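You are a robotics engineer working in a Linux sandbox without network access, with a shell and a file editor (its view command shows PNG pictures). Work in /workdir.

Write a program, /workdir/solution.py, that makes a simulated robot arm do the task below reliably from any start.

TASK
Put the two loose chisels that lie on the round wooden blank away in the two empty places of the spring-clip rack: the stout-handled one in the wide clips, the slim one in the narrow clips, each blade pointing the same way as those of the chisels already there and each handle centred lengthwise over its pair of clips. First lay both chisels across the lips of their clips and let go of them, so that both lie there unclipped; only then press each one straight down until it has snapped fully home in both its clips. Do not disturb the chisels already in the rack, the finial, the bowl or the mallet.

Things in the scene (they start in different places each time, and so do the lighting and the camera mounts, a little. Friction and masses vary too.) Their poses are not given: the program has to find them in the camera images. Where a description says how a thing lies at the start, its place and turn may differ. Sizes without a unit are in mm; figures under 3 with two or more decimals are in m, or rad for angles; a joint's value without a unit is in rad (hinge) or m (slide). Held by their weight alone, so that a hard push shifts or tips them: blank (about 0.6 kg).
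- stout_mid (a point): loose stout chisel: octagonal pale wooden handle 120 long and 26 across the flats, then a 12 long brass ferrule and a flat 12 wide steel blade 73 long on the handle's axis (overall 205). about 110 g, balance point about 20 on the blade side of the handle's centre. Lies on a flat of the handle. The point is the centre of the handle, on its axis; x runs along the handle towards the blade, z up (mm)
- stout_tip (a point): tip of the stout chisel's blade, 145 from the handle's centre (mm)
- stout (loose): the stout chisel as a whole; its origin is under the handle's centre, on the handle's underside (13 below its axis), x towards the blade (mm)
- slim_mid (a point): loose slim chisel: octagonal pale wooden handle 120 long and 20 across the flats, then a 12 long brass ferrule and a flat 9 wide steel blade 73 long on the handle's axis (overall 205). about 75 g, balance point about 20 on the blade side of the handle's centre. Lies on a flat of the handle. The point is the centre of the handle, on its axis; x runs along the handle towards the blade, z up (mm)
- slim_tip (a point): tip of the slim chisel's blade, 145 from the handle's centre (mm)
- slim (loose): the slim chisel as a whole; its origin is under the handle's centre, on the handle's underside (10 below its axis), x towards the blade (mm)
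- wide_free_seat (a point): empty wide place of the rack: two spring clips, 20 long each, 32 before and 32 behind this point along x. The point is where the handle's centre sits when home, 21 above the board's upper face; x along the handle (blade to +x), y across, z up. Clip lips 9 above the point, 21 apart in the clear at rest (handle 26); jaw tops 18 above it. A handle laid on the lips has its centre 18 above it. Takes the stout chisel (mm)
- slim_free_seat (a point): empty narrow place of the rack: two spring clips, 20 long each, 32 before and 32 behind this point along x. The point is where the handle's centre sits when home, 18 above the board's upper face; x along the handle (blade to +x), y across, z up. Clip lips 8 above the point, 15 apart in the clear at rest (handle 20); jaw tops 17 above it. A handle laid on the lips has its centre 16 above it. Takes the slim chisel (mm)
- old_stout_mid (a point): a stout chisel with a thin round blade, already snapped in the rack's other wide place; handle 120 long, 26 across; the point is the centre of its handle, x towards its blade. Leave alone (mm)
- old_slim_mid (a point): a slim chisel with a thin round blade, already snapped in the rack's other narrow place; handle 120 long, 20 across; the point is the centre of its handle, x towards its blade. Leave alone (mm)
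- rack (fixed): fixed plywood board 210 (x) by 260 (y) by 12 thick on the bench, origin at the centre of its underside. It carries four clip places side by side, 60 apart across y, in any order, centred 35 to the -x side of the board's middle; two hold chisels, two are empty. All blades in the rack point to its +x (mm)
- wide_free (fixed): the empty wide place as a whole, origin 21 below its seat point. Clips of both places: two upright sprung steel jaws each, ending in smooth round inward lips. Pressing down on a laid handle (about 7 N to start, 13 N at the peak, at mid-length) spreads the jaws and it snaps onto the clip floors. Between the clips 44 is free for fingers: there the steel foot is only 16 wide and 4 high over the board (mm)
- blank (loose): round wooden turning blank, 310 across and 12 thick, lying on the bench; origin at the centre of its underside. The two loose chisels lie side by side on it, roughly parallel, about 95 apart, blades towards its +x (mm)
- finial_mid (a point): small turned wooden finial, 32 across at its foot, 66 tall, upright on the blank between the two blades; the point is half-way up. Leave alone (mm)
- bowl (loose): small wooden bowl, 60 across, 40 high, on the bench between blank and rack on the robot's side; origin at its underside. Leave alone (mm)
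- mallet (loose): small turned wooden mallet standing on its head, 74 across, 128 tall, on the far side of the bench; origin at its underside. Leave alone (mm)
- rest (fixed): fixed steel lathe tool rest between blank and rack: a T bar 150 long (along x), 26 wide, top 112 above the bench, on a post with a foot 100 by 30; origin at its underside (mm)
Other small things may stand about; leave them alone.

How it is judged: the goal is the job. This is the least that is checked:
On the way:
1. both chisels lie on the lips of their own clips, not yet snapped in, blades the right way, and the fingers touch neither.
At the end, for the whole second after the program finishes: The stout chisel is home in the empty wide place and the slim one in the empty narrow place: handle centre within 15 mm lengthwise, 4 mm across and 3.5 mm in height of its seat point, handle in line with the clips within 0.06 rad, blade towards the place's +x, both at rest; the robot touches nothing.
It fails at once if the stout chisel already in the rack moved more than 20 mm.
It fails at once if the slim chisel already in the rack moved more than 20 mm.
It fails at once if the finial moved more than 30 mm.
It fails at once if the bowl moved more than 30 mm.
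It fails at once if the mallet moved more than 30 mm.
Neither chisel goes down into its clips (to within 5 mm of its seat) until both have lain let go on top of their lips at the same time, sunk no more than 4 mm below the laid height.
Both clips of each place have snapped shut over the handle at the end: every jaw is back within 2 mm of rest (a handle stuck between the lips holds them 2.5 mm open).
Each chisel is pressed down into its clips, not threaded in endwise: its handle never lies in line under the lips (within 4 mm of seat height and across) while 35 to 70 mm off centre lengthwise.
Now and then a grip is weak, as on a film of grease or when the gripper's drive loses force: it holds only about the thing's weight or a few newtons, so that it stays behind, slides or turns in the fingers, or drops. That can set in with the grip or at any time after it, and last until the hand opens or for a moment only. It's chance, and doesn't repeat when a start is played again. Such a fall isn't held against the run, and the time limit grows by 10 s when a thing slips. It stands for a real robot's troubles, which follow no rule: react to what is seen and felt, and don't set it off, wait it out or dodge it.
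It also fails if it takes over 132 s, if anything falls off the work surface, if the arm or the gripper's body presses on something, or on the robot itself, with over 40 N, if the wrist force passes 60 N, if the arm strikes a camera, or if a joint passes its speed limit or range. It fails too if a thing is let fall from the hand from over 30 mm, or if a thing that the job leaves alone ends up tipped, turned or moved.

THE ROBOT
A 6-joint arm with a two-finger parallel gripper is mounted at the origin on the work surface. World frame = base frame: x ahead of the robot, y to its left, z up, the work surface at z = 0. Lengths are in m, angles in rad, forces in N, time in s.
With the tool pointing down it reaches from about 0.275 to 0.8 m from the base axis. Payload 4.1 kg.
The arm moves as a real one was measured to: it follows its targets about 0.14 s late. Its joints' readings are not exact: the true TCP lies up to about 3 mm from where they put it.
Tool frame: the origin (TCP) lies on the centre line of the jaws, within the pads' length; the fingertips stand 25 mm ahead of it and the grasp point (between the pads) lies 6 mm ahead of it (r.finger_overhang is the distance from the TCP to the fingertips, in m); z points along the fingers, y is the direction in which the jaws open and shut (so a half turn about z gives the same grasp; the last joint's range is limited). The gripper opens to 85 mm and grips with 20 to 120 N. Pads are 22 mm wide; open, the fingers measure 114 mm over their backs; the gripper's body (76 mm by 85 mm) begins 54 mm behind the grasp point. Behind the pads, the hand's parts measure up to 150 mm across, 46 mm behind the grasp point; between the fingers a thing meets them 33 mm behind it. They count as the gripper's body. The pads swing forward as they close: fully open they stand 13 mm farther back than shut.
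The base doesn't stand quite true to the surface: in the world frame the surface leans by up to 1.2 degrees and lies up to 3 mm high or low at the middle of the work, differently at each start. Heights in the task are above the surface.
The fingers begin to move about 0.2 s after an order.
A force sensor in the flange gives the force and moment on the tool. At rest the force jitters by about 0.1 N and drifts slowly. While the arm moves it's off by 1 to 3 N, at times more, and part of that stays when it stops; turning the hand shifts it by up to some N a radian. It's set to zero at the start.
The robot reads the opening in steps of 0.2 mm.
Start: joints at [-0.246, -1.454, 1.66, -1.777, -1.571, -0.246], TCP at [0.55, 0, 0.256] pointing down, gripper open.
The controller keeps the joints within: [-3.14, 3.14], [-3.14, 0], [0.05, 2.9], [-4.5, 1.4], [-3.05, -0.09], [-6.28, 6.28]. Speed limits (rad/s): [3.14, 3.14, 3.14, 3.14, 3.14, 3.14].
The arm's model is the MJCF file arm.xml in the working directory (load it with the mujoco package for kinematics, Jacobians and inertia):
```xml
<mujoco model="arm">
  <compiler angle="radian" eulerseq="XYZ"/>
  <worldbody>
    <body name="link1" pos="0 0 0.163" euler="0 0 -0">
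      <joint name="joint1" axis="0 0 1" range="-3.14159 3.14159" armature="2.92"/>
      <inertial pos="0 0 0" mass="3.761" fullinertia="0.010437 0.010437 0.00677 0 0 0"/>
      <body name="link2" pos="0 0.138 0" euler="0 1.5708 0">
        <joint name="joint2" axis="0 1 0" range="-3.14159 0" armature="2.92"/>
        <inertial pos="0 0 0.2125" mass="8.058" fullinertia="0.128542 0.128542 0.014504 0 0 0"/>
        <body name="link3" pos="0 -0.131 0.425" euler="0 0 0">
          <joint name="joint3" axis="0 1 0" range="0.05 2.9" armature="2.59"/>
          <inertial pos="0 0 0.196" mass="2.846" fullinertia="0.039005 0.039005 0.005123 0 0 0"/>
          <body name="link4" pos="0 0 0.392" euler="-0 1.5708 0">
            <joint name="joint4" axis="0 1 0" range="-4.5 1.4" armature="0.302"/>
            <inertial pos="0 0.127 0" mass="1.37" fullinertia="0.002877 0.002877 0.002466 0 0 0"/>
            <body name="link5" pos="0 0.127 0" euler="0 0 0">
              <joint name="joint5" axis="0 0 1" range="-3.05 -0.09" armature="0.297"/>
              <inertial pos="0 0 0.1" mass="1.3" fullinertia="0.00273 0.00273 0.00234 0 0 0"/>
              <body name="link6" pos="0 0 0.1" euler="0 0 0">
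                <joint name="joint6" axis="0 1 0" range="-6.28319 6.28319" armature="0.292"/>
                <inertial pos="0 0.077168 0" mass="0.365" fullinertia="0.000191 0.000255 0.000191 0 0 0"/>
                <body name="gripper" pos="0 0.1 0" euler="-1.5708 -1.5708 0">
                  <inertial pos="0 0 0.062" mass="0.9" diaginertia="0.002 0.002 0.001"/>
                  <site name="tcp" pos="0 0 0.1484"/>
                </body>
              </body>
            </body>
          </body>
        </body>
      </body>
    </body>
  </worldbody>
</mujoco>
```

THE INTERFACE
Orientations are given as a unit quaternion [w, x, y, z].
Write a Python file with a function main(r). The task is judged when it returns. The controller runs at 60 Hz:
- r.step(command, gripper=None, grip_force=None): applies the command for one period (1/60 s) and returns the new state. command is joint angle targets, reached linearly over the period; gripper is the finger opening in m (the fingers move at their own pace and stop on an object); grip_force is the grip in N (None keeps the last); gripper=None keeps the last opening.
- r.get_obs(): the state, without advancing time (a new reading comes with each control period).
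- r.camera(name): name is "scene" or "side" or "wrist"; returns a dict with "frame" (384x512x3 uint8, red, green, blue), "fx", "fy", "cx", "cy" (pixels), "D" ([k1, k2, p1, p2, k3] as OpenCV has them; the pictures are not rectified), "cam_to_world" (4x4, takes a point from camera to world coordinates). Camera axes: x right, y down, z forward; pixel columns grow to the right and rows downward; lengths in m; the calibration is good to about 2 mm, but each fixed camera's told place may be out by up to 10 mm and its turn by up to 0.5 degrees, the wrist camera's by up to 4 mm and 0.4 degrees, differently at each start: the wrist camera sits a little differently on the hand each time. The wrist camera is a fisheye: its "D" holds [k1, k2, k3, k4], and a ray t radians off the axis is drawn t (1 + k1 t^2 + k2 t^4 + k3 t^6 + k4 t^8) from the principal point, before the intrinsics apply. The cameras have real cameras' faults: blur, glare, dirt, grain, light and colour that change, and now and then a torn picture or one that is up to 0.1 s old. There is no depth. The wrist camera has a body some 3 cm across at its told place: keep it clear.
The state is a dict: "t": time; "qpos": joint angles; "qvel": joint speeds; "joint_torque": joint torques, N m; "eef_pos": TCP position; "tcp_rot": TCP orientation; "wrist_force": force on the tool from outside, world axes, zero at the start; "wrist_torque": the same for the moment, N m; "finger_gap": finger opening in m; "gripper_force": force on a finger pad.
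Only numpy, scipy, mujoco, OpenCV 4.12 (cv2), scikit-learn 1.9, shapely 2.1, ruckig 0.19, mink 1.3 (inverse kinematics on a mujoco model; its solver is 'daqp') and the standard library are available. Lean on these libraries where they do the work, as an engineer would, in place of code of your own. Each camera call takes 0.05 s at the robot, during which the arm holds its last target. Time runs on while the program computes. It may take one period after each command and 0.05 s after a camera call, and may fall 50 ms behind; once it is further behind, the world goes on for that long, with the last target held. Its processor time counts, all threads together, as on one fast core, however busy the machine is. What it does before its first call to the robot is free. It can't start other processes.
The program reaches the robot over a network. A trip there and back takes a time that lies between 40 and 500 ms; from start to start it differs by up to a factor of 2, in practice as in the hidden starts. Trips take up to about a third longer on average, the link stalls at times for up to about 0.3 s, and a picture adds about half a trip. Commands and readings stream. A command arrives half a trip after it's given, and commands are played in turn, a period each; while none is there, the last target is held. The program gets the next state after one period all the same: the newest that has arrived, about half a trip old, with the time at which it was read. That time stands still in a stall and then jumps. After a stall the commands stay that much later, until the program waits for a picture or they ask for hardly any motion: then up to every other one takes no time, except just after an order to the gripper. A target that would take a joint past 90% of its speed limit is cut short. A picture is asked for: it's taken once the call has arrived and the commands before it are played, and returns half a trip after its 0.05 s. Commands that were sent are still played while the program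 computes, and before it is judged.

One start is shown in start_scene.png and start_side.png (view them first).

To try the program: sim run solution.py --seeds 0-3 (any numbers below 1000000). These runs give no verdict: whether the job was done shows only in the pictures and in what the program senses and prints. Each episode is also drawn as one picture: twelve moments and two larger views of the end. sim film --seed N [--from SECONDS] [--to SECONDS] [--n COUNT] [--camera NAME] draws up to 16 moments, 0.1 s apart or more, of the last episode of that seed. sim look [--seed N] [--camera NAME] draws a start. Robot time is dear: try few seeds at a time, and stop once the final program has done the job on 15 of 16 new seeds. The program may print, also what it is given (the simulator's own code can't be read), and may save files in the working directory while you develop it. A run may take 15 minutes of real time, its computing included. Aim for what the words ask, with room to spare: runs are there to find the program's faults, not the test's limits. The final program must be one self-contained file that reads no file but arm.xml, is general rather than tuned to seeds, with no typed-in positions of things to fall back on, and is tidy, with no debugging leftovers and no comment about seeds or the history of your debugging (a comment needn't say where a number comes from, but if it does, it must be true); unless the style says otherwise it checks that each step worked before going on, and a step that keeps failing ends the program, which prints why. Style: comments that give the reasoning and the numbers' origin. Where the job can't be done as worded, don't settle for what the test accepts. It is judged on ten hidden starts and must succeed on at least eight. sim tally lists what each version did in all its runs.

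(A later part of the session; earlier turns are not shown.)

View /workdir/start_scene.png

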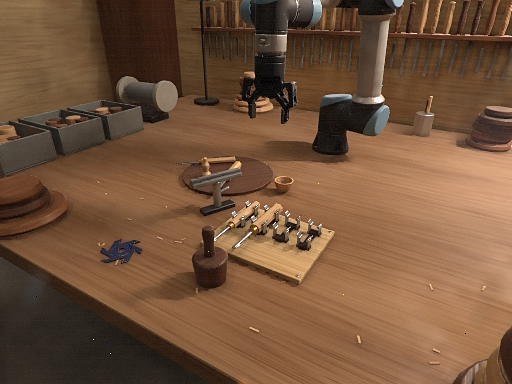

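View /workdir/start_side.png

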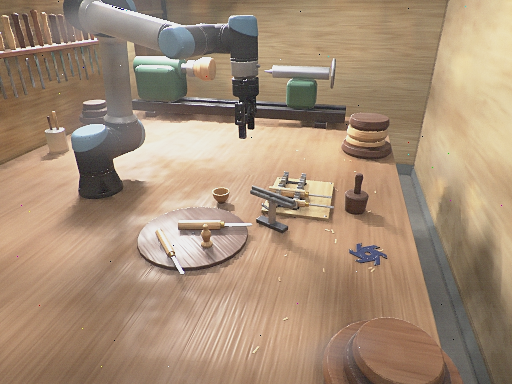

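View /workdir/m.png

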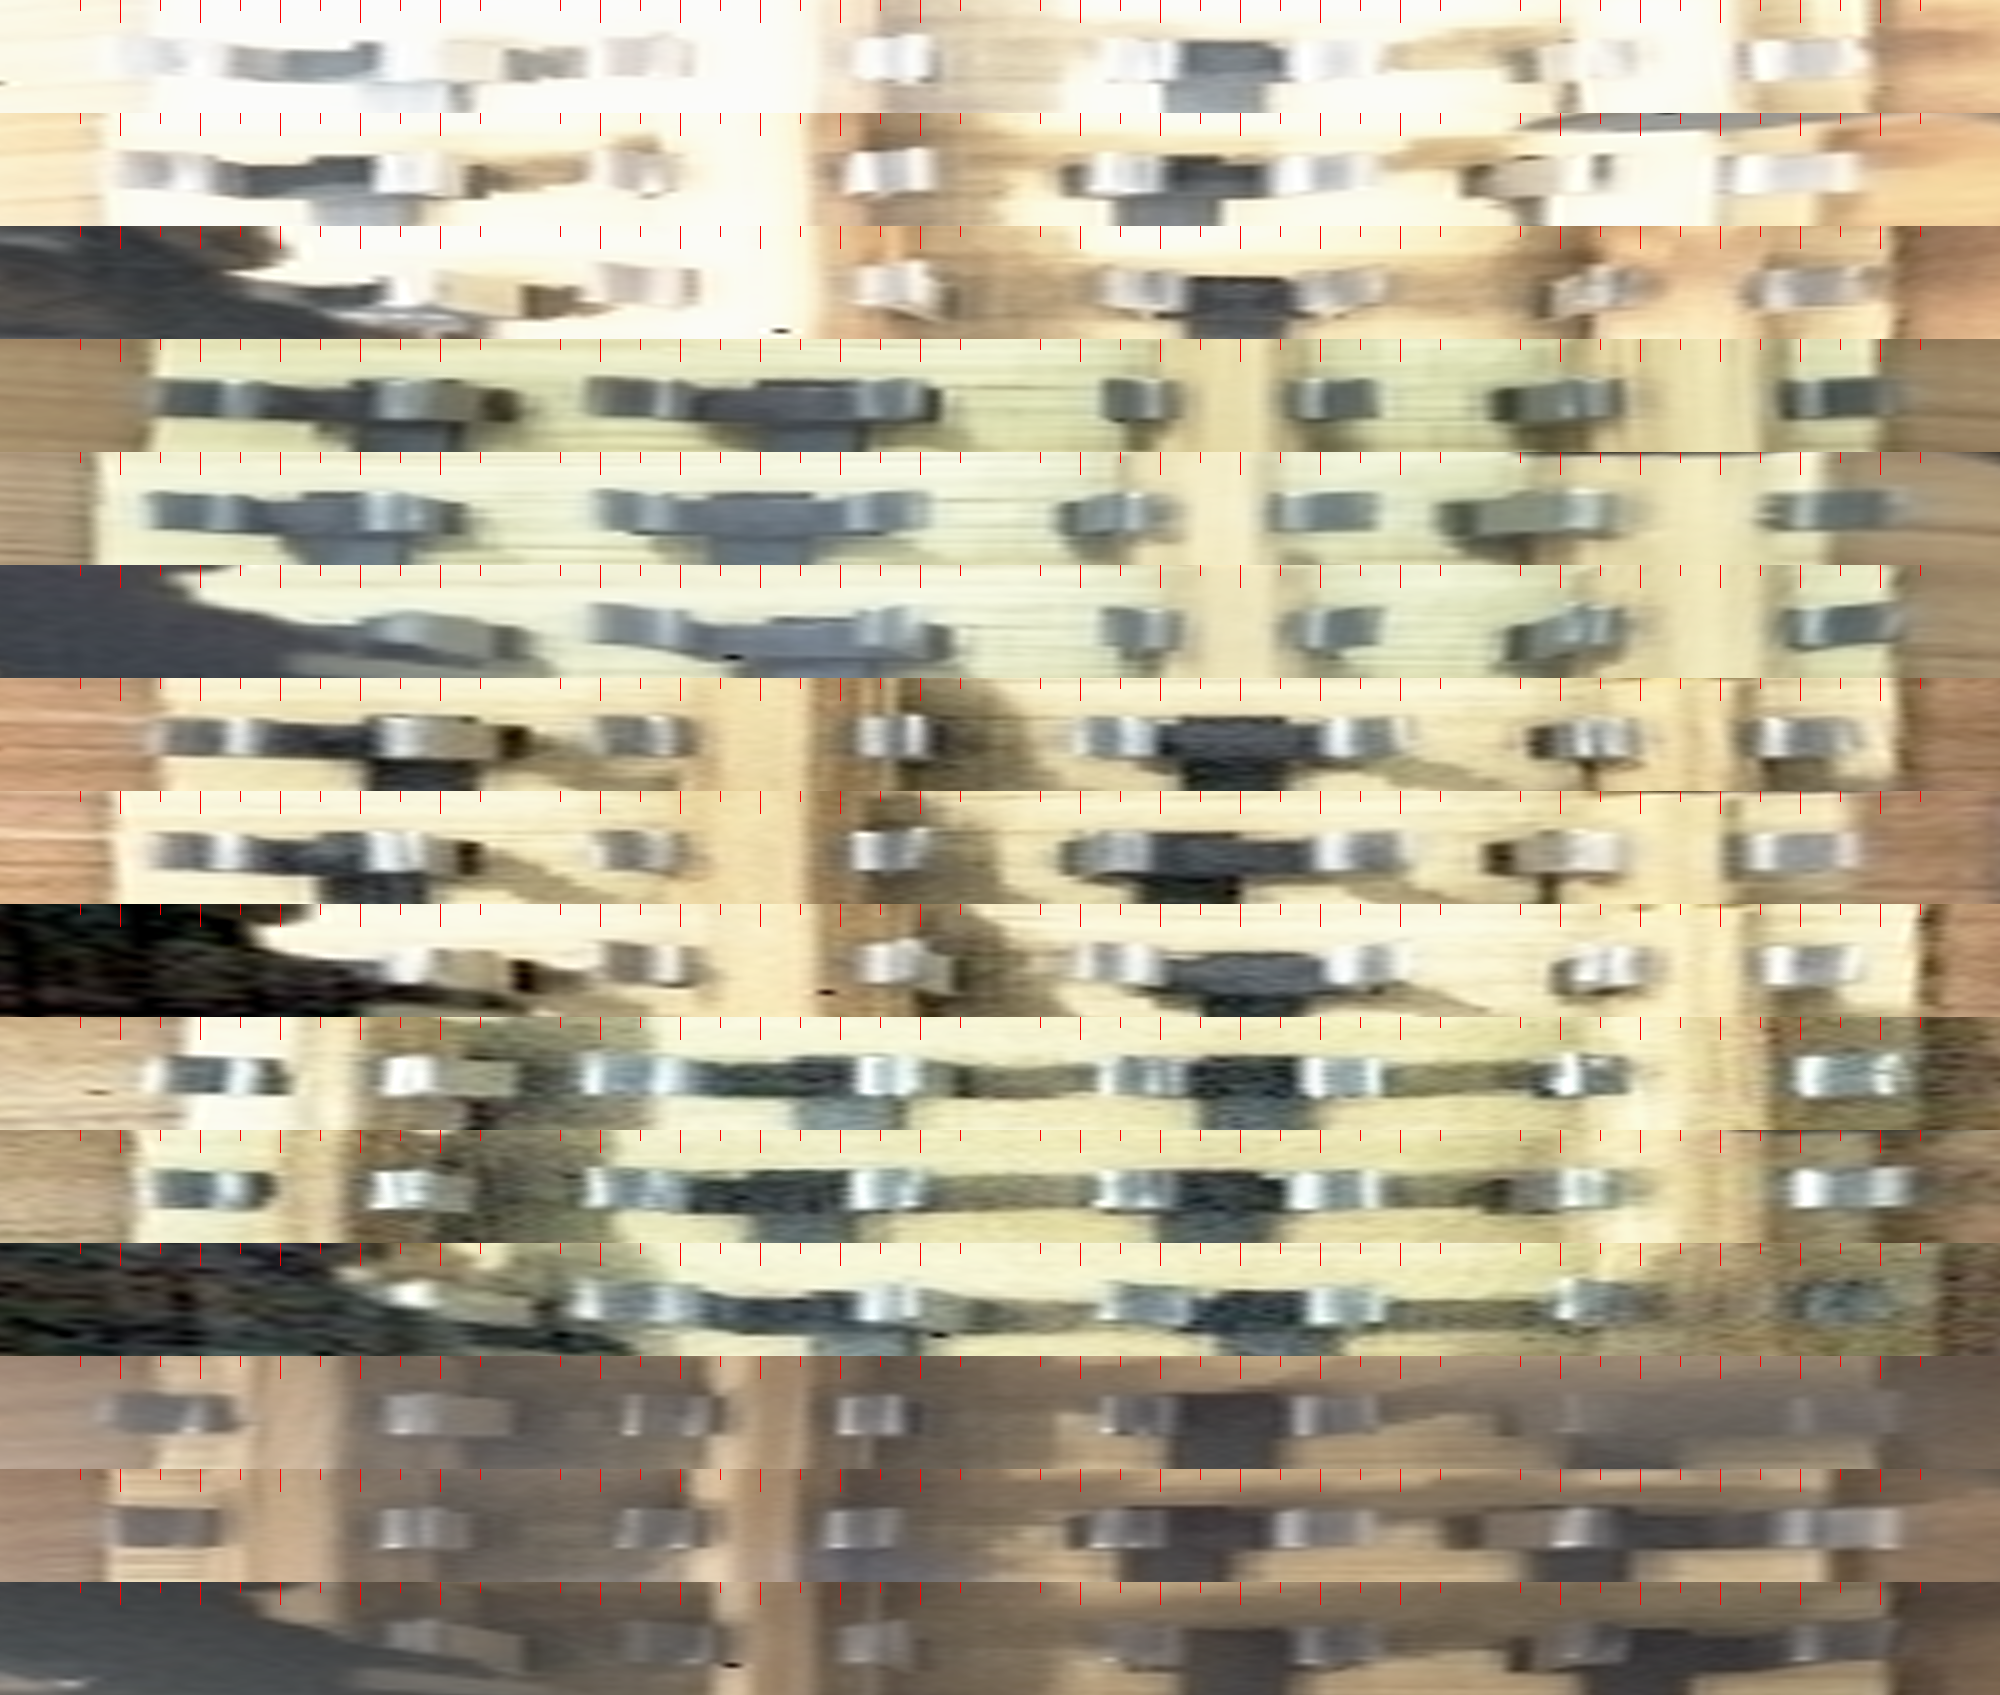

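```bash
cd /workdir; cat > part1.py <<'E'
"""Put two loose chisels away in the spring-clip rack.

Everything is found with the wrist camera, by fitting the things' known outlines to edges in
the pictures.  The rack's board, seen with the hand turned several ways, and the finger pads
also calibrate the camera's mount.  Both chisels are laid on their lips and let go; only when
a picture shows both lying there is each pressed home with the shut fingertips, by feel.

Lengths are in m, angles in rad, forces in N.  Sizes come from the task's description unless
a comment says that they were measured.
"""
from dataclasses import dataclass

import cv2
import mujoco
import numpy as np
from scipy.optimize import least_squares
from scipy.spatial.transform import Rotation

DT = 1 / 60

# Rack frame: origin under the board's centre, blades towards +x.
BOARD_HALF = (0.105, 0.130)
BOARD_TOP = 0.012
PLACE_X = -0.035
PLACE_YS = (-0.09, -0.03, 0.03, 0.09)
CLIP_NEAR, CLIP_FAR = 0.022, 0.042      # a clip's ends, lengthwise from the seat point
FOOT_HALF, FOOT_TOP = 0.008, 0.016

BLANK_RADIUS, BLANK_TOP = 0.155, 0.012
FINIAL_RADIUS, FINIAL_HEIGHT = 0.016, 0.066

# Chisel frame: origin at the handle's centre, x towards the blade, z up.
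HANDLE_HALF, FERRULE_END, BLADE_TIP = 0.060, 0.072, 0.145

PAD_HALF, PAD_LENGTH = 0.011, 0.0375    # the length was measured in the wrist pictures
FULL_OPEN = 0.085


@dataclass(frozen=True)
class Kind:
    """A chisel and the clips that take it.  Heights are in the rack frame."""
    name: str
    width: float        # handle, across the flats
    blade: float        # blade's width
    seat: float         # handle's centre when home
    laid: float         # handle's centre when lying on the lips
    lip_z: float
    lip_gap: float
    jaw_z: float
    jaw_span: float     # over the flared tops of the jaws, measured in the pictures


STOUT = Kind("stout", 0.026, 0.012, 0.033, 0.051, 0.042, 0.021, 0.051, 0.042)
SLIM = Kind("slim", 0.020, 0.009, 0.030, 0.046, 0.038, 0.015, 0.047, 0.036)


class Failure(Exception):
    """A step has kept failing, or cannot be done safely."""


# ---------------------------------------------------------------------------- geometry

def pose(p):
    """4x4 transform from (x, y, z, roll, pitch, yaw)."""
    (cr, cp, cy), (sr, sp, sy) = np.cos(p[3:6]), np.sin(p[3:6])
    return np.array([[cy * cp, cy * sp * sr - sy * cr, cy * sp * cr + sy * sr, p[0]],
                     [sy * cp, sy * sp * sr + cy * cr, sy * sp * cr - cy * sr, p[1]],
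                     [-sp, cp * sr, cp * cr, p[2]],
                     [0, 0, 0, 1]])


def unpose(T):
    """Inverse of pose()."""
    return np.array([*T[:3, 3], np.arctan2(T[2, 1], T[2, 2]), -np.arcsin(T[2, 0]),
                     np.arctan2(T[1, 0], T[0, 0])])


def shift(x=0.0, y=0.0, z=0.0):
    return pose([x, y, z, 0, 0, 0])


def apply(T, points):
    return np.asarray(points) @ T[:3, :3].T + T[:3, 3]


def wrap(angle):
    return (angle + np.pi) % (2 * np.pi) - np.pi


inv = np.linalg.inv

# A "hand pose" is the tool frame turned half round its x axis, so that z is up when the
# fingers point down.  The camera then sits on the hand's +x side.
FLIP = np.diag([1.0, -1.0, -1.0, 1.0])


def tip_reach(gap):
    """How far the fingertips stand ahead of the TCP: 25 mm shut, 13 mm less when fully open.
    They swing on an arc; a 57.5 mm link gives those two figures."""
    return np.sqrt(0.0575 ** 2 - (gap / 2 - 0.0057) ** 2) - 0.0322


# ---------------------------------------------------------------------------- pictures

class View:
    """One wrist picture, with the hand's pose and opening when it was taken."""

    def __init__(self, shot, hand, gap):
        self.image = cv2.GaussianBlur(shot["frame"].astype(np.float32), (0, 0), 0.6)
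        self.focal = np.array([shot["fx"], shot["fy"]])
        self.centre = np.array([shot["cx"], shot["cy"]])
        self.distortion = np.array(shot["D"])
        self.told = np.array(shot["cam_to_world"])
        self.camera = self.told
        self.hand, self.gap = hand, gap

    def pixels(self, p):
        """Fisheye projection of points given in the camera's frame."""
        r = np.hypot(p[..., 0], p[..., 1]) + 1e-12
        t = np.arctan2(r, p[..., 2])
        k1, k2, k3, k4 = self.distortion
        t2 = t * t
        drawn = t * (1 + t2 * (k1 + t2 * (k2 + t2 * (k3 + t2 * k4))))
        return p[..., :2] * (drawn / r)[..., None] * self.focal + self.centre

    def project(self, points):
        return self.pixels((points - self.camera[:3, 3]) @ self.camera[:3, :3])

    def sample(self, uv):
        flat = uv.reshape(len(uv), -1, 2).astype(np.float32)
        colours = cv2.remap(self.image, flat, None, cv2.INTER_CUBIC,
                            borderMode=cv2.BORDER_REPLICATE)
        return colours.reshape(*uv.shape[:-1], 3)

    def visible(self, uv):
        """False where the hand is in the way, or near the dim rim of the lens.  The hand's
        outline, in pixels, was read off the pictures and given a margin."""
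        y, z = self.gap / 2, -tip_reach(self.gap)
        left, right = self.project(apply(self.hand, [(PAD_HALF, y, z), (PAD_HALF, -y, z)]))
        u, v = uv[..., 0], uv[..., 1]
        between = (u > left[0] + 7) & (u < right[0] - 6) & (v < left[1] + 28)
        hand = (v > left[1] - 4) & (abs(u - (left[0] + right[0]) / 2) < 135) & ~between
        return ~hand & (np.linalg.norm(uv - self.centre, axis=-1) < 185)

    def plan(self, centre, half, height, step):
        """The picture laid out on a level plane.  Returns colours, where they are valid, and
        each cell's point; rows run along x and columns along y."""
        xs, ys = (centre[i] + np.arange(-half[i], half[i], step) for i in (0, 1))
        points = np.stack(np.meshgrid(xs, ys, [height], indexing="ij"), -1)[:, :, 0]
        uv = self.project(points)
        return self.sample(uv), self.visible(uv), points


def warmth(colours):
    """Log ratio of yellow to blue: high on wood, low on steel, the same in light and shade."""
    return np.log((colours[..., 0] + colours[..., 1] + 30) / (2 * colours[..., 2].clip(0) + 30))


def correlate(image, kernel):
    return cv2.filter2D(image.astype(np.float32), -1, kernel.astype(np.float32),
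                        borderType=cv2.BORDER_CONSTANT)


# ---------------------------------------------------------------------------- outline fitting

def pieces(a, b, inside, sign, length=0.02):
    """The edge a-b cut into short pieces, each as (start, end, a point on the thing's side of
    the edge, (sign, 0, 0)).  sign is +1 if the thing is the paler side, -1 if the darker side
    and 0 if that cannot be said."""
    a, b = np.array(a, float), np.array(b, float)
    ends = np.linspace(a, b, max(1, round(np.linalg.norm(b - a) / length)) + 1)
    middles = (ends[:-1] + ends[1:]) / 2
    return np.stack([ends[:-1], ends[1:], middles + 0.002 * np.array(inside),
                     np.tile([sign, 0, 0], (len(middles), 1))], 1)


def board_outline(eye, free=()):
    """The board's upper edges that hide their side faces from `eye` (these are the clean
    ones), and the dark steel feet of the empty places."""
    hx, hy = BOARD_HALF
    edges = []
    for s in (-1, 1):
        if s * eye[0] < hx:
            edges.append(pieces((s * hx, 0.004 - hy, BOARD_TOP), (s * hx, hy - 0.004, BOARD_TOP),
                                (-s, 0, 0), 1))
        if s * eye[1] < hy:
            edges.append(pieces((0.004 - hx, s * hy, BOARD_TOP), (hx - 0.004, s * hy, BOARD_TOP),
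                                (0, -s, 0), 1))
        for y in free:
            side = y + s * FOOT_HALF
            z = FOOT_TOP if s * (eye[1] - side) < 0 else BOARD_TOP
            edges.append(pieces((PLACE_X - 0.014, side, z), (PLACE_X + 0.014, side, z),
                                (0, -s, 0), -1, 0.014))
    return np.concatenate(edges)


def pad_outline(gap):
    """The tip edge and far edge of each pad's face, in the hand's frame."""
    z = -tip_reach(gap)
    edges = []
    for s in (-1, 1):
        y = s * gap / 2
        edges.append(pieces((0.008, y, z), (-0.008, y, z), (0, s, 0), -1))
        edges.append(pieces((-PAD_HALF, y, z + 0.003), (-PAD_HALF, y, z + PAD_LENGTH / 2),
                            (0, s, 0), -1))
    return np.concatenate(edges)


def chisel_outline(eye, kind, sign):
    """A chisel's silhouette as seen from `eye`, in the chisel's frame."""
    half = kind.width / 2
    turns = np.pi / 8 + np.arange(8) * np.pi / 4
    corners = half / np.cos(np.pi / 8) * np.stack([np.cos(turns), np.sin(turns)], 1)
    sight = -eye[1:] / np.linalg.norm(eye[1:])
    across = np.array([-sight[1], sight[0]])
    bearing = (corners - eye[1:]) @ across / ((corners - eye[1:]) @ sight)
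    edges = []
    for corner, s in ((corners[bearing.argmax()], -1), (corners[bearing.argmin()], 1)):
        edges.append(pieces((0.004 - HANDLE_HALF, *corner), (HANDLE_HALF - 0.004, *corner),
                            (0, *(s * across)), sign))
    for s in (-1, 1):
        y = s * kind.blade / 2
        edges.append(pieces((FERRULE_END + 0.008, y, 0), (BLADE_TIP - 0.003, y, 0), (0, -s, 0), 0))
        # The ends are short, so each is taken in two halves to give it some weight.
        edges.append(pieces((BLADE_TIP, 0, 0), (BLADE_TIP, 0.7 * y, 0), (-1, 0, 0), 0))
        rim = half * sight * (-1 if eye[0] > -HANDLE_HALF else 1)
        edges.append(pieces((-HANDLE_HALF, *rim), (-HANDLE_HALF, *(rim + s * 0.4 * half * across)),
                            (1, 0, 0), sign))
        # Where the handle ends and the ferrule begins.
        rim = -half * sight
        edges.append(pieces((HANDLE_HALF, *rim), (HANDLE_HALF, *(rim + s * 0.4 * half * across)),
                            (-1, 0, 0), sign))
    return np.concatenate(edges)


def edge_profiles(view, T, outline, reach):
    """Colour across each piece of an outline placed at T, from inside to outside in half-pixel
    steps out to `reach` pixels, averaged along the piece to beat the grain.  Also returns the
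    steps, the pieces' middles and outward normals in the picture, and which are in sight."""
    along = np.linspace(0.05, 0.95, 7)[:, None]
    world = apply(T, outline[:, :3])
    uv = view.project(world[:, :1] + along * (world[:, 1:2] - world[:, :1]))
    middle, run = uv[:, 3], uv[:, -1] - uv[:, 0]
    normal = run[:, ::-1] * (-1, 1) / (np.linalg.norm(run, axis=1, keepdims=True) + 1e-9)
    normal *= np.sign(((middle - view.project(world[:, 2])) * normal).sum(1))[:, None]
    steps = np.arange(-reach, reach + 0.01, 0.5)
    colours = view.sample(uv[:, :, None] + steps[:, None] * normal[:, None, None]).mean(1)
    return colours, steps, middle, normal, view.visible(uv).all(1)


def find_edges(view, T, outline, reach, on_hand=False):
    """For each piece of the outline, the best colour edge within `reach` pixels.  Returns the
    pieces' middles (3D), the edges' pixels, their normals, and how many pieces were in sight."""
    colours, steps, middle, normal, in_sight = edge_profiles(view, T, outline, reach + 1)
    change = colours[:, 2:] - colours[:, :-2]
    steps = steps[1:-1]
    # An edge of the wrong sign is a shadow's or a neighbour's.
    strength = np.linalg.norm(change, axis=-1) * (change[..., 1:].sum(-1) * outline[:, 3, :1] <= 0)
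    peaks = (strength[:, 1:-1] >= strength[:, :-2]) & (strength[:, 1:-1] >= strength[:, 2:])
    merit = strength[:, 1:-1] * peaks * np.exp(-0.5 * (steps[1:-1] / reach) ** 2)
    k, rows = merit.argmax(1) + 1, np.arange(len(outline))
    a, b, c = (strength[rows, k + i] for i in (-1, 0, 1))
    offset = steps[k] + 0.25 * np.clip((a - c) / (a - 2 * b + c - 1e-6), -1, 1)
    in_sight |= on_hand
    good = in_sight & (merit.max(1) > 4)        # grey levels per pixel; above the wood's grain
    edge = middle + offset[:, None] * normal
    return outline[good, :2].mean(1), edge[good], normal[good], in_sight.sum()


EDGE_NOISE = 0.3    # pixels


def solve(misfit, start, prior, spread, reach):
    """Robust least squares on edge misfits (pixels) with a Gaussian prior on the unknowns."""
    scale = max(EDGE_NOISE, reach / 6)

    def residuals(x):
        # Cauchy loss on the edges alone: the prior must not be taken for an outlier.
        e = misfit(x) / scale
        return np.r_[np.sign(e) * np.sqrt(np.log1p(e * e)), (x - prior) / spread]

    return least_squares(residuals, start, x_scale=np.minimum(spread, 0.01), max_nfev=12).x


def fit_rack(views, rack, mount, free=()):
    """Fit the rack's pose and the error of the camera's mount together.  Returns both, and
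    the share of the outline that lies on an edge."""
    # The last unknown is how far, in pixels, bright areas bleed over dark ones.
    x = np.r_[rack, mount, 0]
    prior = np.r_[rack[:2], 0, 0, 0, rack[5], np.zeros(7)]
    spread = np.r_[0.05, 0.05, 0.01, 0.02, 0.02, 0.2, [0.003] * 3, [0.008] * 3, 0.3]
    for reach in (6, 4, 2.5, 2):
        board, pads, in_sight = [], [], 0
        for view in views:
            view.camera = view.told @ pose(x[6:12])
            T = pose(x[:6])
            eye = apply(inv(T), view.camera[:3, 3])
            # The feet are too thin to be told from their neighbours until the fit is close.
            outline = board_outline(eye, free if reach < 3 and eye[2] < 0.27 else ())
            points, edge, normal, count = find_edges(view, T, outline, reach)
            sign = np.where(points[:, 2] == BOARD_TOP, 1.0, -1.0)
            sign[(abs(points[:, 0]) < 0.09) & (abs(points[:, 1]) < 0.11)] = -1
            board.append((points, edge, normal, sign,
                          np.repeat(inv(view.told)[None], len(points), 0)))
            in_sight += count
            if view.gap > FULL_OPEN - 0.002:
                points, edge, normal, _ = find_edges(view, view.hand, pad_outline(view.gap),
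                                                     min(reach, 4), on_hand=True)
                pads.append((apply(inv(view.told) @ view.hand, points), edge, normal))
        points, edge, normal, sign, to_told = (np.concatenate(part) for part in zip(*board))
        pad_points, pad_edge, pad_normal = (np.concatenate(part) for part in zip(*pads))
        edge, normal = np.r_[edge, pad_edge], np.r_[normal, pad_normal]
        sign = np.r_[sign, -np.ones(len(pad_edge))]

        def misfit(x):
            told = np.einsum("nij,nj->ni", to_told[:, :3, :3], apply(pose(x[:6]), points))
            told = np.r_[told + to_told[:, :3, 3], pad_points]
            uv = views[0].pixels(apply(inv(pose(x[6:12])), told))
            return ((uv - edge) * normal).sum(1) + sign * x[12]

        x = solve(misfit, x, prior, spread, reach)
    for view in views:
        view.camera = view.told @ pose(x[6:12])
    return x[:6], x[6:12], (abs(misfit(x)[:len(points)]) < 0.7).sum() / in_sight


def fit_chisel(views, kind, frame, guess, spread, sign=1, reaches=(5, 3, 2)):
    """Fit a chisel's pose, given relative to `frame`, near a guess that is good to `spread`.
    Returns the pose and the share of the outline that lies on an edge."""
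    prior, spread = np.r_[guess, 0], np.r_[spread, 0.3]
    x = prior
    for reach in reaches:
        T = frame @ pose(x)
        found = [find_edges(view, T, chisel_outline(apply(inv(T), view.camera[:3, 3]), kind, sign),
                            reach) for view in views]

        def misfit(x):
            T = frame @ pose(x)
            return np.concatenate([((view.project(apply(T, points)) - edge) * normal).sum(1) + x[6]
                                   for view, (points, edge, normal, _) in zip(views, found)])

        x = solve(misfit, x, prior, spread, reach)
    return x[:6], (abs(misfit(x)) < 0.7).sum() / max(12, sum(f[3] for f in found))


# ---------------------------------------------------------------------------- searching

# The part of the bench that the arm reaches, as centre and half sizes.
BENCH_CENTRE, BENCH_HALF = (0.55, 0.0), (0.34, 0.56)


def bench_gradients(view, step):
    """Gradients (along x, along y) of log brightness and of warmth over the whole bench."""
    colours, valid, points = view.plan(BENCH_CENTRE, BENCH_HALF, BOARD_TOP, step / 2)
    layers = np.dstack([np.log(colours.mean(2).clip(0) + 20), warmth(colours)])
    layers = cv2.GaussianBlur(layers, (0, 0), 2)[::2, ::2]
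    gx, gy = np.gradient(layers, axis=(0, 1))
    valid = valid[::2, ::2, None]
    return gx * valid, gy * valid, points[::2, ::2, :2]


def search_rack(view):
    """Rough pose of the rack: a rectangle of the right size, with the busy band of clips in
    its rear half and plain wood before and around that."""
    step = 0.004
    gx, gy, cells = bench_gradients(view, step)
    gx, gy = gx[..., 0], gy[..., 0]
    size = np.hypot(gx, gy)
    # Doubled angles make the two senses of an edge count alike.
    cos2, sin2 = (gx * gx - gy * gy) / (size ** 2 + 1e-4), 2 * gx * gy / (size ** 2 + 1e-4)
    busy = size / (size + 0.03)
    X, Y = np.mgrid[-50:51, -50:51] * step
    hx, hy = BOARD_HALF
    best = (-np.inf, None)
    for yaw in np.arange(-np.pi, np.pi, 0.07):
        U, V = X * np.cos(yaw) + Y * np.sin(yaw), Y * np.cos(yaw) - X * np.sin(yaw)
        ends = np.exp(-0.5 * ((abs(U) - hx) / step) ** 2) * (abs(V) < hy)
        sides = np.exp(-0.5 * ((abs(V) - hy) / step) ** 2) * (abs(U) < hx)
        clips = (abs(U - PLACE_X) < 0.05) & (abs(V) < hy - 0.01)
        plain = (U > 0.035) & (U < hx - 0.01) & (abs(V) < hy - 0.01)
        around = np.maximum(abs(U) - hx, abs(V) - hy)
        plain |= (around > 0.018) & (around < 0.04)
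        score = (correlate(cos2 * np.cos(2 * yaw) + sin2 * np.sin(2 * yaw),
                           ends / ends.sum() - sides / sides.sum())
                 + 4 * correlate(busy, clips / clips.sum() - plain / plain.sum()))
        if score.max() > best[0]:
            best = (score.max(), np.r_[cells.reshape(-1, 2)[score.argmax()], 0, 0, 0, yaw])
    return best[1]


def search_blank(views, rack):
    """Centre of the blank: a circle of the right size, darker and less yellow than the bench."""
    step = 0.004
    X, Y = np.mgrid[-45:46, -45:46] * step
    radius = np.hypot(X, Y) + 1e-9
    ring = np.exp(-0.5 * ((radius - BLANK_RADIUS) / (1.5 * step)) ** 2) / radius
    score = 0
    for view in views:
        gx, gy, cells = bench_gradients(view, step)
        size = np.hypot(gx, gy) + 0.015
        score += correlate((gx / size).sum(2), ring * X) + correlate((gy / size).sum(2), ring * Y)
    score[np.linalg.norm(cells - rack[:2], axis=-1) < BLANK_RADIUS + BOARD_HALF[0]] = -np.inf
    return cells.reshape(-1, 2)[score.argmax()]


def empty_places(views, rack):
    """The y of the two places where the steel foot shows, and not a wooden handle."""
    T = pose(rack)
    patch = np.stack(np.meshgrid(np.linspace(-0.014, 0.014, 8) + PLACE_X,
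                                 np.linspace(-0.004, 0.004, 4), [FOOT_TOP]), -1).reshape(-1, 3)
    points = apply(T, patch + np.array([(0, y, 0) for y in PLACE_YS])[:, None])
    total, count = np.zeros(4), np.zeros(4)
    for view in views:
        uv = view.project(points)
        colours, seen = view.sample(uv), view.visible(uv)
        total += ((warmth(colours) + np.log(colours[..., 0].clip(0) + 20)) * seen).sum(1)
        count += seen.sum(1)
    return [PLACE_YS[i] for i in np.argsort(total / np.maximum(count, 1e-9) + 99 * (count == 0))[:2]]


def wide_evidence(views, rack, y):
    """Positive if the clips of the place at y look wide, negative if they look narrow.  Two
    edges tell: dark floor to bright lip, and steel jaw to the wood beyond its top."""
    T = pose(rack) @ shift(PLACE_X, y)
    score = {STOUT: [], SLIM: []}
    for view in views:
        eye = apply(inv(T), view.camera[:3, 3])
        weight = np.exp(-0.5 * (eye[1] / 0.05) ** 2) / eye[2] ** 2   # best from close above
        for kind in score:
            for span, z, is_lip in ((kind.lip_gap, kind.lip_z, True),
                                    (kind.jaw_span, kind.jaw_z, False)):
                outline = np.concatenate([
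                    pieces((e * (CLIP_NEAR + 0.003), s * span / 2, z),
                           (e * (CLIP_FAR - 0.003), s * span / 2, z), (0, -s, 0), 0)
                    for e in (-1, 1) for s in (-1, 1)])
                colours, _, _, _, seen = edge_profiles(view, T, outline, 1)
                if is_lip:
                    level = np.log(colours.mean(2).clip(0) + 20)
                else:
                    level = 2 * warmth(colours)
                rise = np.tanh((level[:, -1] - level[:, 0]) / 0.3)
                score[kind] += [(weight * s * r, weight * s) for r, s in zip(rise, seen)]
    wide, narrow = (np.sum(score[kind], 0) for kind in (STOUT, SLIM))
    return wide[0] / (wide[1] + 1e-9) - narrow[0] / (narrow[1] + 1e-9)


def search_chisels(view, centre, half, height, count):
    """Rough poses of the `count` most chisel-like things in a square of the bench: a thick bar
    with a thin one in line, both standing out on both sides, the thin one less yellow."""
    step = 0.0025
    colours, valid, points = view.plan(centre, (half, half), height, step)
    layers = np.dstack([np.log(colours[..., 1].clip(0) + 20), warmth(colours), valid])
    layers = layers.astype(np.float32)
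    n = len(layers)
    found = []
    for turn in np.arange(0, 180, 4):
        M = cv2.getRotationMatrix2D(((n - 1) / 2, (n - 1) / 2), float(turn), 1)
        turned = cv2.blur(cv2.warpAffine(layers, M, (n, n)), (2, 13))
        turned = np.pad(turned, ((60, 60), (8, 8), (0, 0)))
        light, warm, seen = cv2.split(turned)

        def at(layer, u, v=0.0):
            i, j = 60 + round(u / step), 8 + round(v / step)
            return layer[i:i + n, j:j + n]

        def ridge(flank):
            """How much a line stands out from the two lines `flank` to either side of it."""
            k = round(flank / step)
            sides = [np.hypot(light - np.roll(light, s, 1), 2 * (warm - np.roll(warm, s, 1)))
                     * (np.roll(seen, s, 1) > 0.99) for s in (-k, k)]
            contrast = np.minimum(*sides) * (seen > 0.99)
            return contrast / (contrast + 0.2)

        thick, thin = ridge(0.018), ridge(0.010)
        handle = (at(thick, -0.04) + at(thick, 0) + at(thick, 0.04)) / 3
        wood = np.minimum(np.minimum(at(warm, -0.04), at(warm, 0)), at(warm, 0.04))
        pale = np.minimum(np.minimum(at(light, -0.04), at(light, 0)), at(light, 0.04))
        for s in (1, -1):
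            blade = (at(thin, s * 0.092) + at(thin, s * 0.125)) / 2
            steel = np.maximum(at(warm, s * 0.092), at(warm, s * 0.125))
            butt = np.hypot(pale - at(light, -s * 0.08), 2 * (wood - at(warm, -s * 0.08)))
            score = (2 * np.sqrt(handle * blade) + 0.5 * np.tanh((wood - steel) / 0.2)
                     + 0.3 * butt / (butt + 0.2) - 0.4 * at(thin, s * 0.14) * at(thick, -s * 0.08))
            peaks = (score == cv2.dilate(score, np.ones((15, 15)))) & (score > 0.5)
            for i, j in np.argwhere(peaks):
                col, row = cv2.invertAffineTransform(M) @ (j, i, 1)
                yaw = -np.radians(turn) + (0 if s > 0 else np.pi)
                found.append((score[i, j], points[0, 0] + (row * step, col * step, 0), wrap(yaw)))
    chosen = []
    for score, point, yaw in sorted(found, key=lambda f: -f[0]):
        if all(np.linalg.norm(point - c[:3]) > 0.03 or abs(wrap(yaw - c[5])) > 0.5 for c in chosen):
            chosen.append(np.r_[point, 0, 0, yaw])
            if len(chosen) == count:
                break
    return chosen
E
cat > t3.py <<'E'
from part1 import *
import pickle,glob,time
np.set_printoptions(precision=2,suppress=True,linewidth=170)
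def mk(d):
    o=d[2]; H=np.eye(4); H[:3,:3]=Rotation.from_quat(o['tcp_rot'],scalar_first=True).as_matrix(); H[:3,3]=o['eef_pos']
    return View(d[1],H@FLIP,o['finger_gap'])
def draw(im,v,T,out,K,org,col=(0,0,255)):
    uv=(v.project(apply(T,out[:,:2]))-org+.5)*K
    for a,b in uv: cv2.line(im,tuple(a.round().astype(int)),tuple(b.round().astype(int)),col,1)
if __name__=='__main__':
  rows=[]
  for f in sorted(glob.glob('data/c1*')):
    D,L=pickle.load(open(f,'rb')); V=[mk(d) for d in D]; t=time.time()
    r=search_rack(V[0]); t1=time.time()
    r,m,q=fit_rack([V[0],V[5]],r,np.zeros(6)); free=empty_places(V[5:7],r)
    r,m,q=fit_rack([V[0]]+V[5:8],r,m,free); t2=time.time()
    print(r*1000,m*1000,q,free,[wide_evidence(V[5:8],r,y).round(2) for y in PLACE_YS])
    r2,m2,q=fit_rack(V,r,m,free); print(r2*1000,m2*1000,q)
    b=search_blank([V[0],V[5]],r); z=apply(pose(r),apply(inv(pose(r)),[*b,0])*[1,1,0])[2]; t3=time.time()
    C=search_chisels(V[1],b,.26,z+.024,4); t4=time.time()
    im=cv2.resize(V[2].image[70:230,170:330,::-1].clip(0,255).astype('u1'),None,fx=4,fy=4,interpolation=cv2.INTER_CUBIC)
    for c in C:
        for k in (STOUT,SLIM):
            p,q=fit_chisel(V[1:4],k,np.eye(4),c,[.02,.02,.005,.001,.02,.1]); print('   ',k.name,c[[0,1,5]],(p-c)*1000,round(q,2),'h',round((p[2]-z-.012)*1000,1))
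            if q>.6: draw(im,V[2],pose(p),chisel_outline(apply(inv(pose(p)),V[2].camera[:3,3]),k,1),4,[170,70],(0,0,255) if k is STOUT else (255,0,0))
    rows.append(im); print('time',t1-t,t2-t1,t4-t3,time.time()-t4)
  cv2.imwrite('m.png',np.vstack([np.hstack(rows[:3]),np.hstack(rows[2:])]))
E
python t3.py
```

View /workdir/m.png

```text
[ 583.71  304.25    3.05    9.62    1.81 -189.8 ] [-2.06 -2.27  0.13  4.79  3.03 12.29] 0.524390243902439 [0.03, 0.09] [np.float64(0.02), np.float64(0.01), np.float64(-0.33), np.float64(-0.01)]
[ 581.06  291.38    2.23   11.83   -5.8  -191.28] [-1.82 -2.66 -0.62  2.72  2.42 13.27] 0.436426116838488
    stout [ 0.46 -0.14  1.19] [-0.9   2.33 -6.03  0.   16.77 -7.64] 0.35 h 6.0
    slim [ 0.46 -0.14  1.19] [  7.62  -3.62   9.84  -0.     1.47 110.7 ] 0.25 h 21.8
    stout [ 0.59 -0.28  2.79] [ 2.3   7.71 -0.    0.    0.42 53.95] 0.4 h 12.0
    slim [ 0.59 -0.28  2.79] [ 2.48  8.69 -5.17  0.   -6.33 85.76] 0.51 h 6.8
    stout [ 0.52 -0.26 -0.14] [  -6.99   16.94    2.36   -0.05  -32.2  -120.45] 0.83 h 14.4
    slim [ 0.52 -0.26 -0.14] [  -6.24   16.15   -1.89    0.02  -22.54 -126.22] 1.0 h 10.1
    stout [ 0.63 -0.3   2.58] [  8.32  14.4   -0.25   0.01  -2.38 163.42] 0.24 h 11.8
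    slim [ 0.63 -0.3   2.58] [  4.19  17.98   3.69  -0.    -4.87 131.2 ] 0.26 h 15.7
time 0.3856630325317383 0.1129755973815918 0.143463134765625 0.23502492904663086
[ 573.42 -290.66   -3.43    2.01   18.15  178.92] [ 3.31 -2.    0.06  3.49 -3.97 11.92] 0.9393939393939394 [0.03, 0.09] [np.float64(0.08), np.float64(0.04), np.float64(0.26), np.float64(-0.36)]
[ 573.4  -290.63   -3.06    2.9    18.87  180.74] [ 2.95 -2.08 -0.47  2.61 -2.62 11.19] 0.9298245614035088
    stout [ 0.47  0.31 -3.  ] [  0.15  -1.69   2.27   0.    -5.65 -21.15] 0.7 h 14.3
    slim [ 0.47  0.31 -3.  ] [ 0.    0.86  3.88 -0.02  0.89 -2.53] 0.92 h 15.9
    stout [ 0.49  0.18 -0.7 ] [-6.35 -2.35  2.96  0.01  8.64 31.91] 0.97 h 15.0
    slim [ 0.49  0.18 -0.7 ] [-4.41  0.68  5.85 -0.   16.55 19.29] 0.83 h 17.8
    stout [ 0.56  0.09 -0.28] [ -0.93   6.94  -3.06   0.   -11.37  12.95] 0.36 h 8.9
    slim [ 0.56  0.09 -0.28] [-0.94  9.91  0.38  0.01 -2.61  6.95] 0.42 h 12.4
    stout [0.52 0.13 2.51] [  6.92   1.58   6.38  -0.   -10.27  47.5 ] 0.32 h 18.4
    slim [0.52 0.13 2.51] [ 9.56  3.48  3.09  0.01  0.45 85.69] 0.22 h 15.1
time 0.38210463523864746 0.09686565399169922 0.15080761909484863 0.23744797706604004
[548.03 257.6   -7.29  -8.83 -13.47  43.06] [-1.12 -2.66 -1.93 -1.56  4.25  7.58] 0.9736842105263158 [-0.03, 0.09] [np.float64(-0.04), np.float64(0.35), np.float64(0.36), np.float64(-0.38)]
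[548.04 257.44  -7.13  -8.7  -12.74  40.71] [-1.13 -3.06 -2.34 -3.66  4.26  9.5 ] 0.9647887323943662
    stout [ 0.43 -0.2  -1.05] [ -0.53   0.84   3.54  -0.   -45.79   7.45] 0.89 h 15.5
    slim [ 0.43 -0.2  -1.05] [  1.37   2.19   3.78  -0.01 -55.81  -5.08] 0.96 h 15.8
    stout [ 0.57 -0.17 -1.47] [  13.67   -3.99   -2.98   -0.     -1.87 -126.24] 0.53 h 9.0
    slim [ 0.57 -0.17 -1.47] [ 14.35  -1.01  -2.91   0.01  18.61 -59.16] 0.81 h 9.1
    stout [ 0.41 -0.22 -0.77] [-1.96 -4.3   4.77 -0.01 -6.31  0.32] 0.35 h 16.8
    slim [ 0.41 -0.22 -0.77] [-0.86 -5.74  0.57  0.   -8.71 14.81] 0.33 h 12.6
    stout [ 0.54 -0.39  2.09] [ -3.91  -7.5   -6.27   0.01 -30.27 -41.36] 0.54 h 5.7
    slim [ 0.54 -0.39  2.09] [ -2.34  -8.67  -5.01   0.   -31.97 -38.72] 0.55 h 7.0
time 0.3787117004394531 0.0841829776763916 0.1512913703918457 0.25886964797973633
[ 509.56  241.93   -7.66   21.04   -0.22 3054.48] [-0.72 -3.83 -0.28 -1.98  1.01 10.2 ] 0.5955882352941176 [-0.09, 0.09] [np.float64(-0.28), np.float64(-0.18), np.float64(-0.09), np.float64(-0.11)]
[ 509.18  241.99   -7.78   18.49    7.62 3050.77] [-0.29 -3.63  0.26 -1.2  -1.3  14.29] 0.5725490196078431
    stout [ 0.42 -0.44 -0.07] [ -1.06   0.1    6.19  -0.03 -22.6    8.93] 0.74 h 18.2
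    slim [ 0.42 -0.44 -0.07] [ -1.75  -0.48   1.79  -0.   -31.11   5.48] 0.97 h 13.8
    stout [ 0.33 -0.27  0.84] [  3.83  -3.21   3.07   0.   -23.94  21.81] 0.88 h 15.1
    slim [ 0.33 -0.27  0.84] [  1.99  -1.87   2.69   0.01 -19.52   8.3 ] 0.97 h 14.7
    stout [ 0.36 -0.29  1.12] [ 7.17 -4.2   2.08 -0.    2.7  51.52] 0.43 h 14.1
    slim [ 0.36 -0.29  1.12] [ 3.51  3.54 -6.39  0.    3.45 15.43] 0.42 h 5.6
    stout [ 0.42 -0.47  0.21] [ 1.25 -1.98  1.76  0.01  5.61 51.87] 0.34 h 13.8
    slim [ 0.42 -0.47  0.21] [ 0.51 -0.41 -0.63 -0.   -4.91 35.34] 0.41 h 11.4
time 0.388624906539917 0.10763382911682129 0.15913081169128418 0.24715900421142578
[ 591.55  212.2     0.01    7.94  -11.07 -183.16] [ 1.49  1.06 -0.89 -3.09 -2.35  7.78] 0.9411764705882353 [-0.03, -0.09] [np.float64(0.33), np.float64(-0.68), np.float64(-0.21), np.float64(-0.07)]
[ 591.44  212.13   -0.04    8.31  -11.01 -184.42] [ 1.77  0.57 -1.02 -5.05 -3.46  8.98] 0.9186440677966101
    stout [ 0.64 -0.26  1.82] [ -2.41  -7.75   4.71  -0.   -19.33  -8.31] 0.71 h 16.7
    slim [ 0.64 -0.26  1.82] [ -0.05  -7.51   6.43  -0.03 -12.86   8.33] 0.89 h 18.4
    stout [ 0.52 -0.33 -3.14] [-10.93   1.95   5.96   0.03 -17.61   7.42] 0.91 h 18.0
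    slim [ 0.52 -0.33 -3.14] [-12.91   0.63   1.55  -0.     7.86  23.55] 0.93 h 13.5
    stout [ 0.58 -0.06 -1.26] [  8.9   -2.6   -5.18  -0.01  -5.02 -70.92] 0.56 h 6.8
    slim [ 0.58 -0.06 -1.26] [  6.65  -2.28  -3.25  -0.   -18.2  -62.13] 0.62 h 8.8
    stout [ 0.5  -0.33  0.07] [  5.6    3.15  -4.48  -0.01  21.16 -61.39] 0.64 h 7.5
    slim [ 0.5  -0.33  0.07] [  6.     2.41  -7.44   0.    61.31 -64.33] 0.64 h 4.6
time 0.38827943801879883 0.08902931213378906 0.14530467987060547 0.23723387718200684
```

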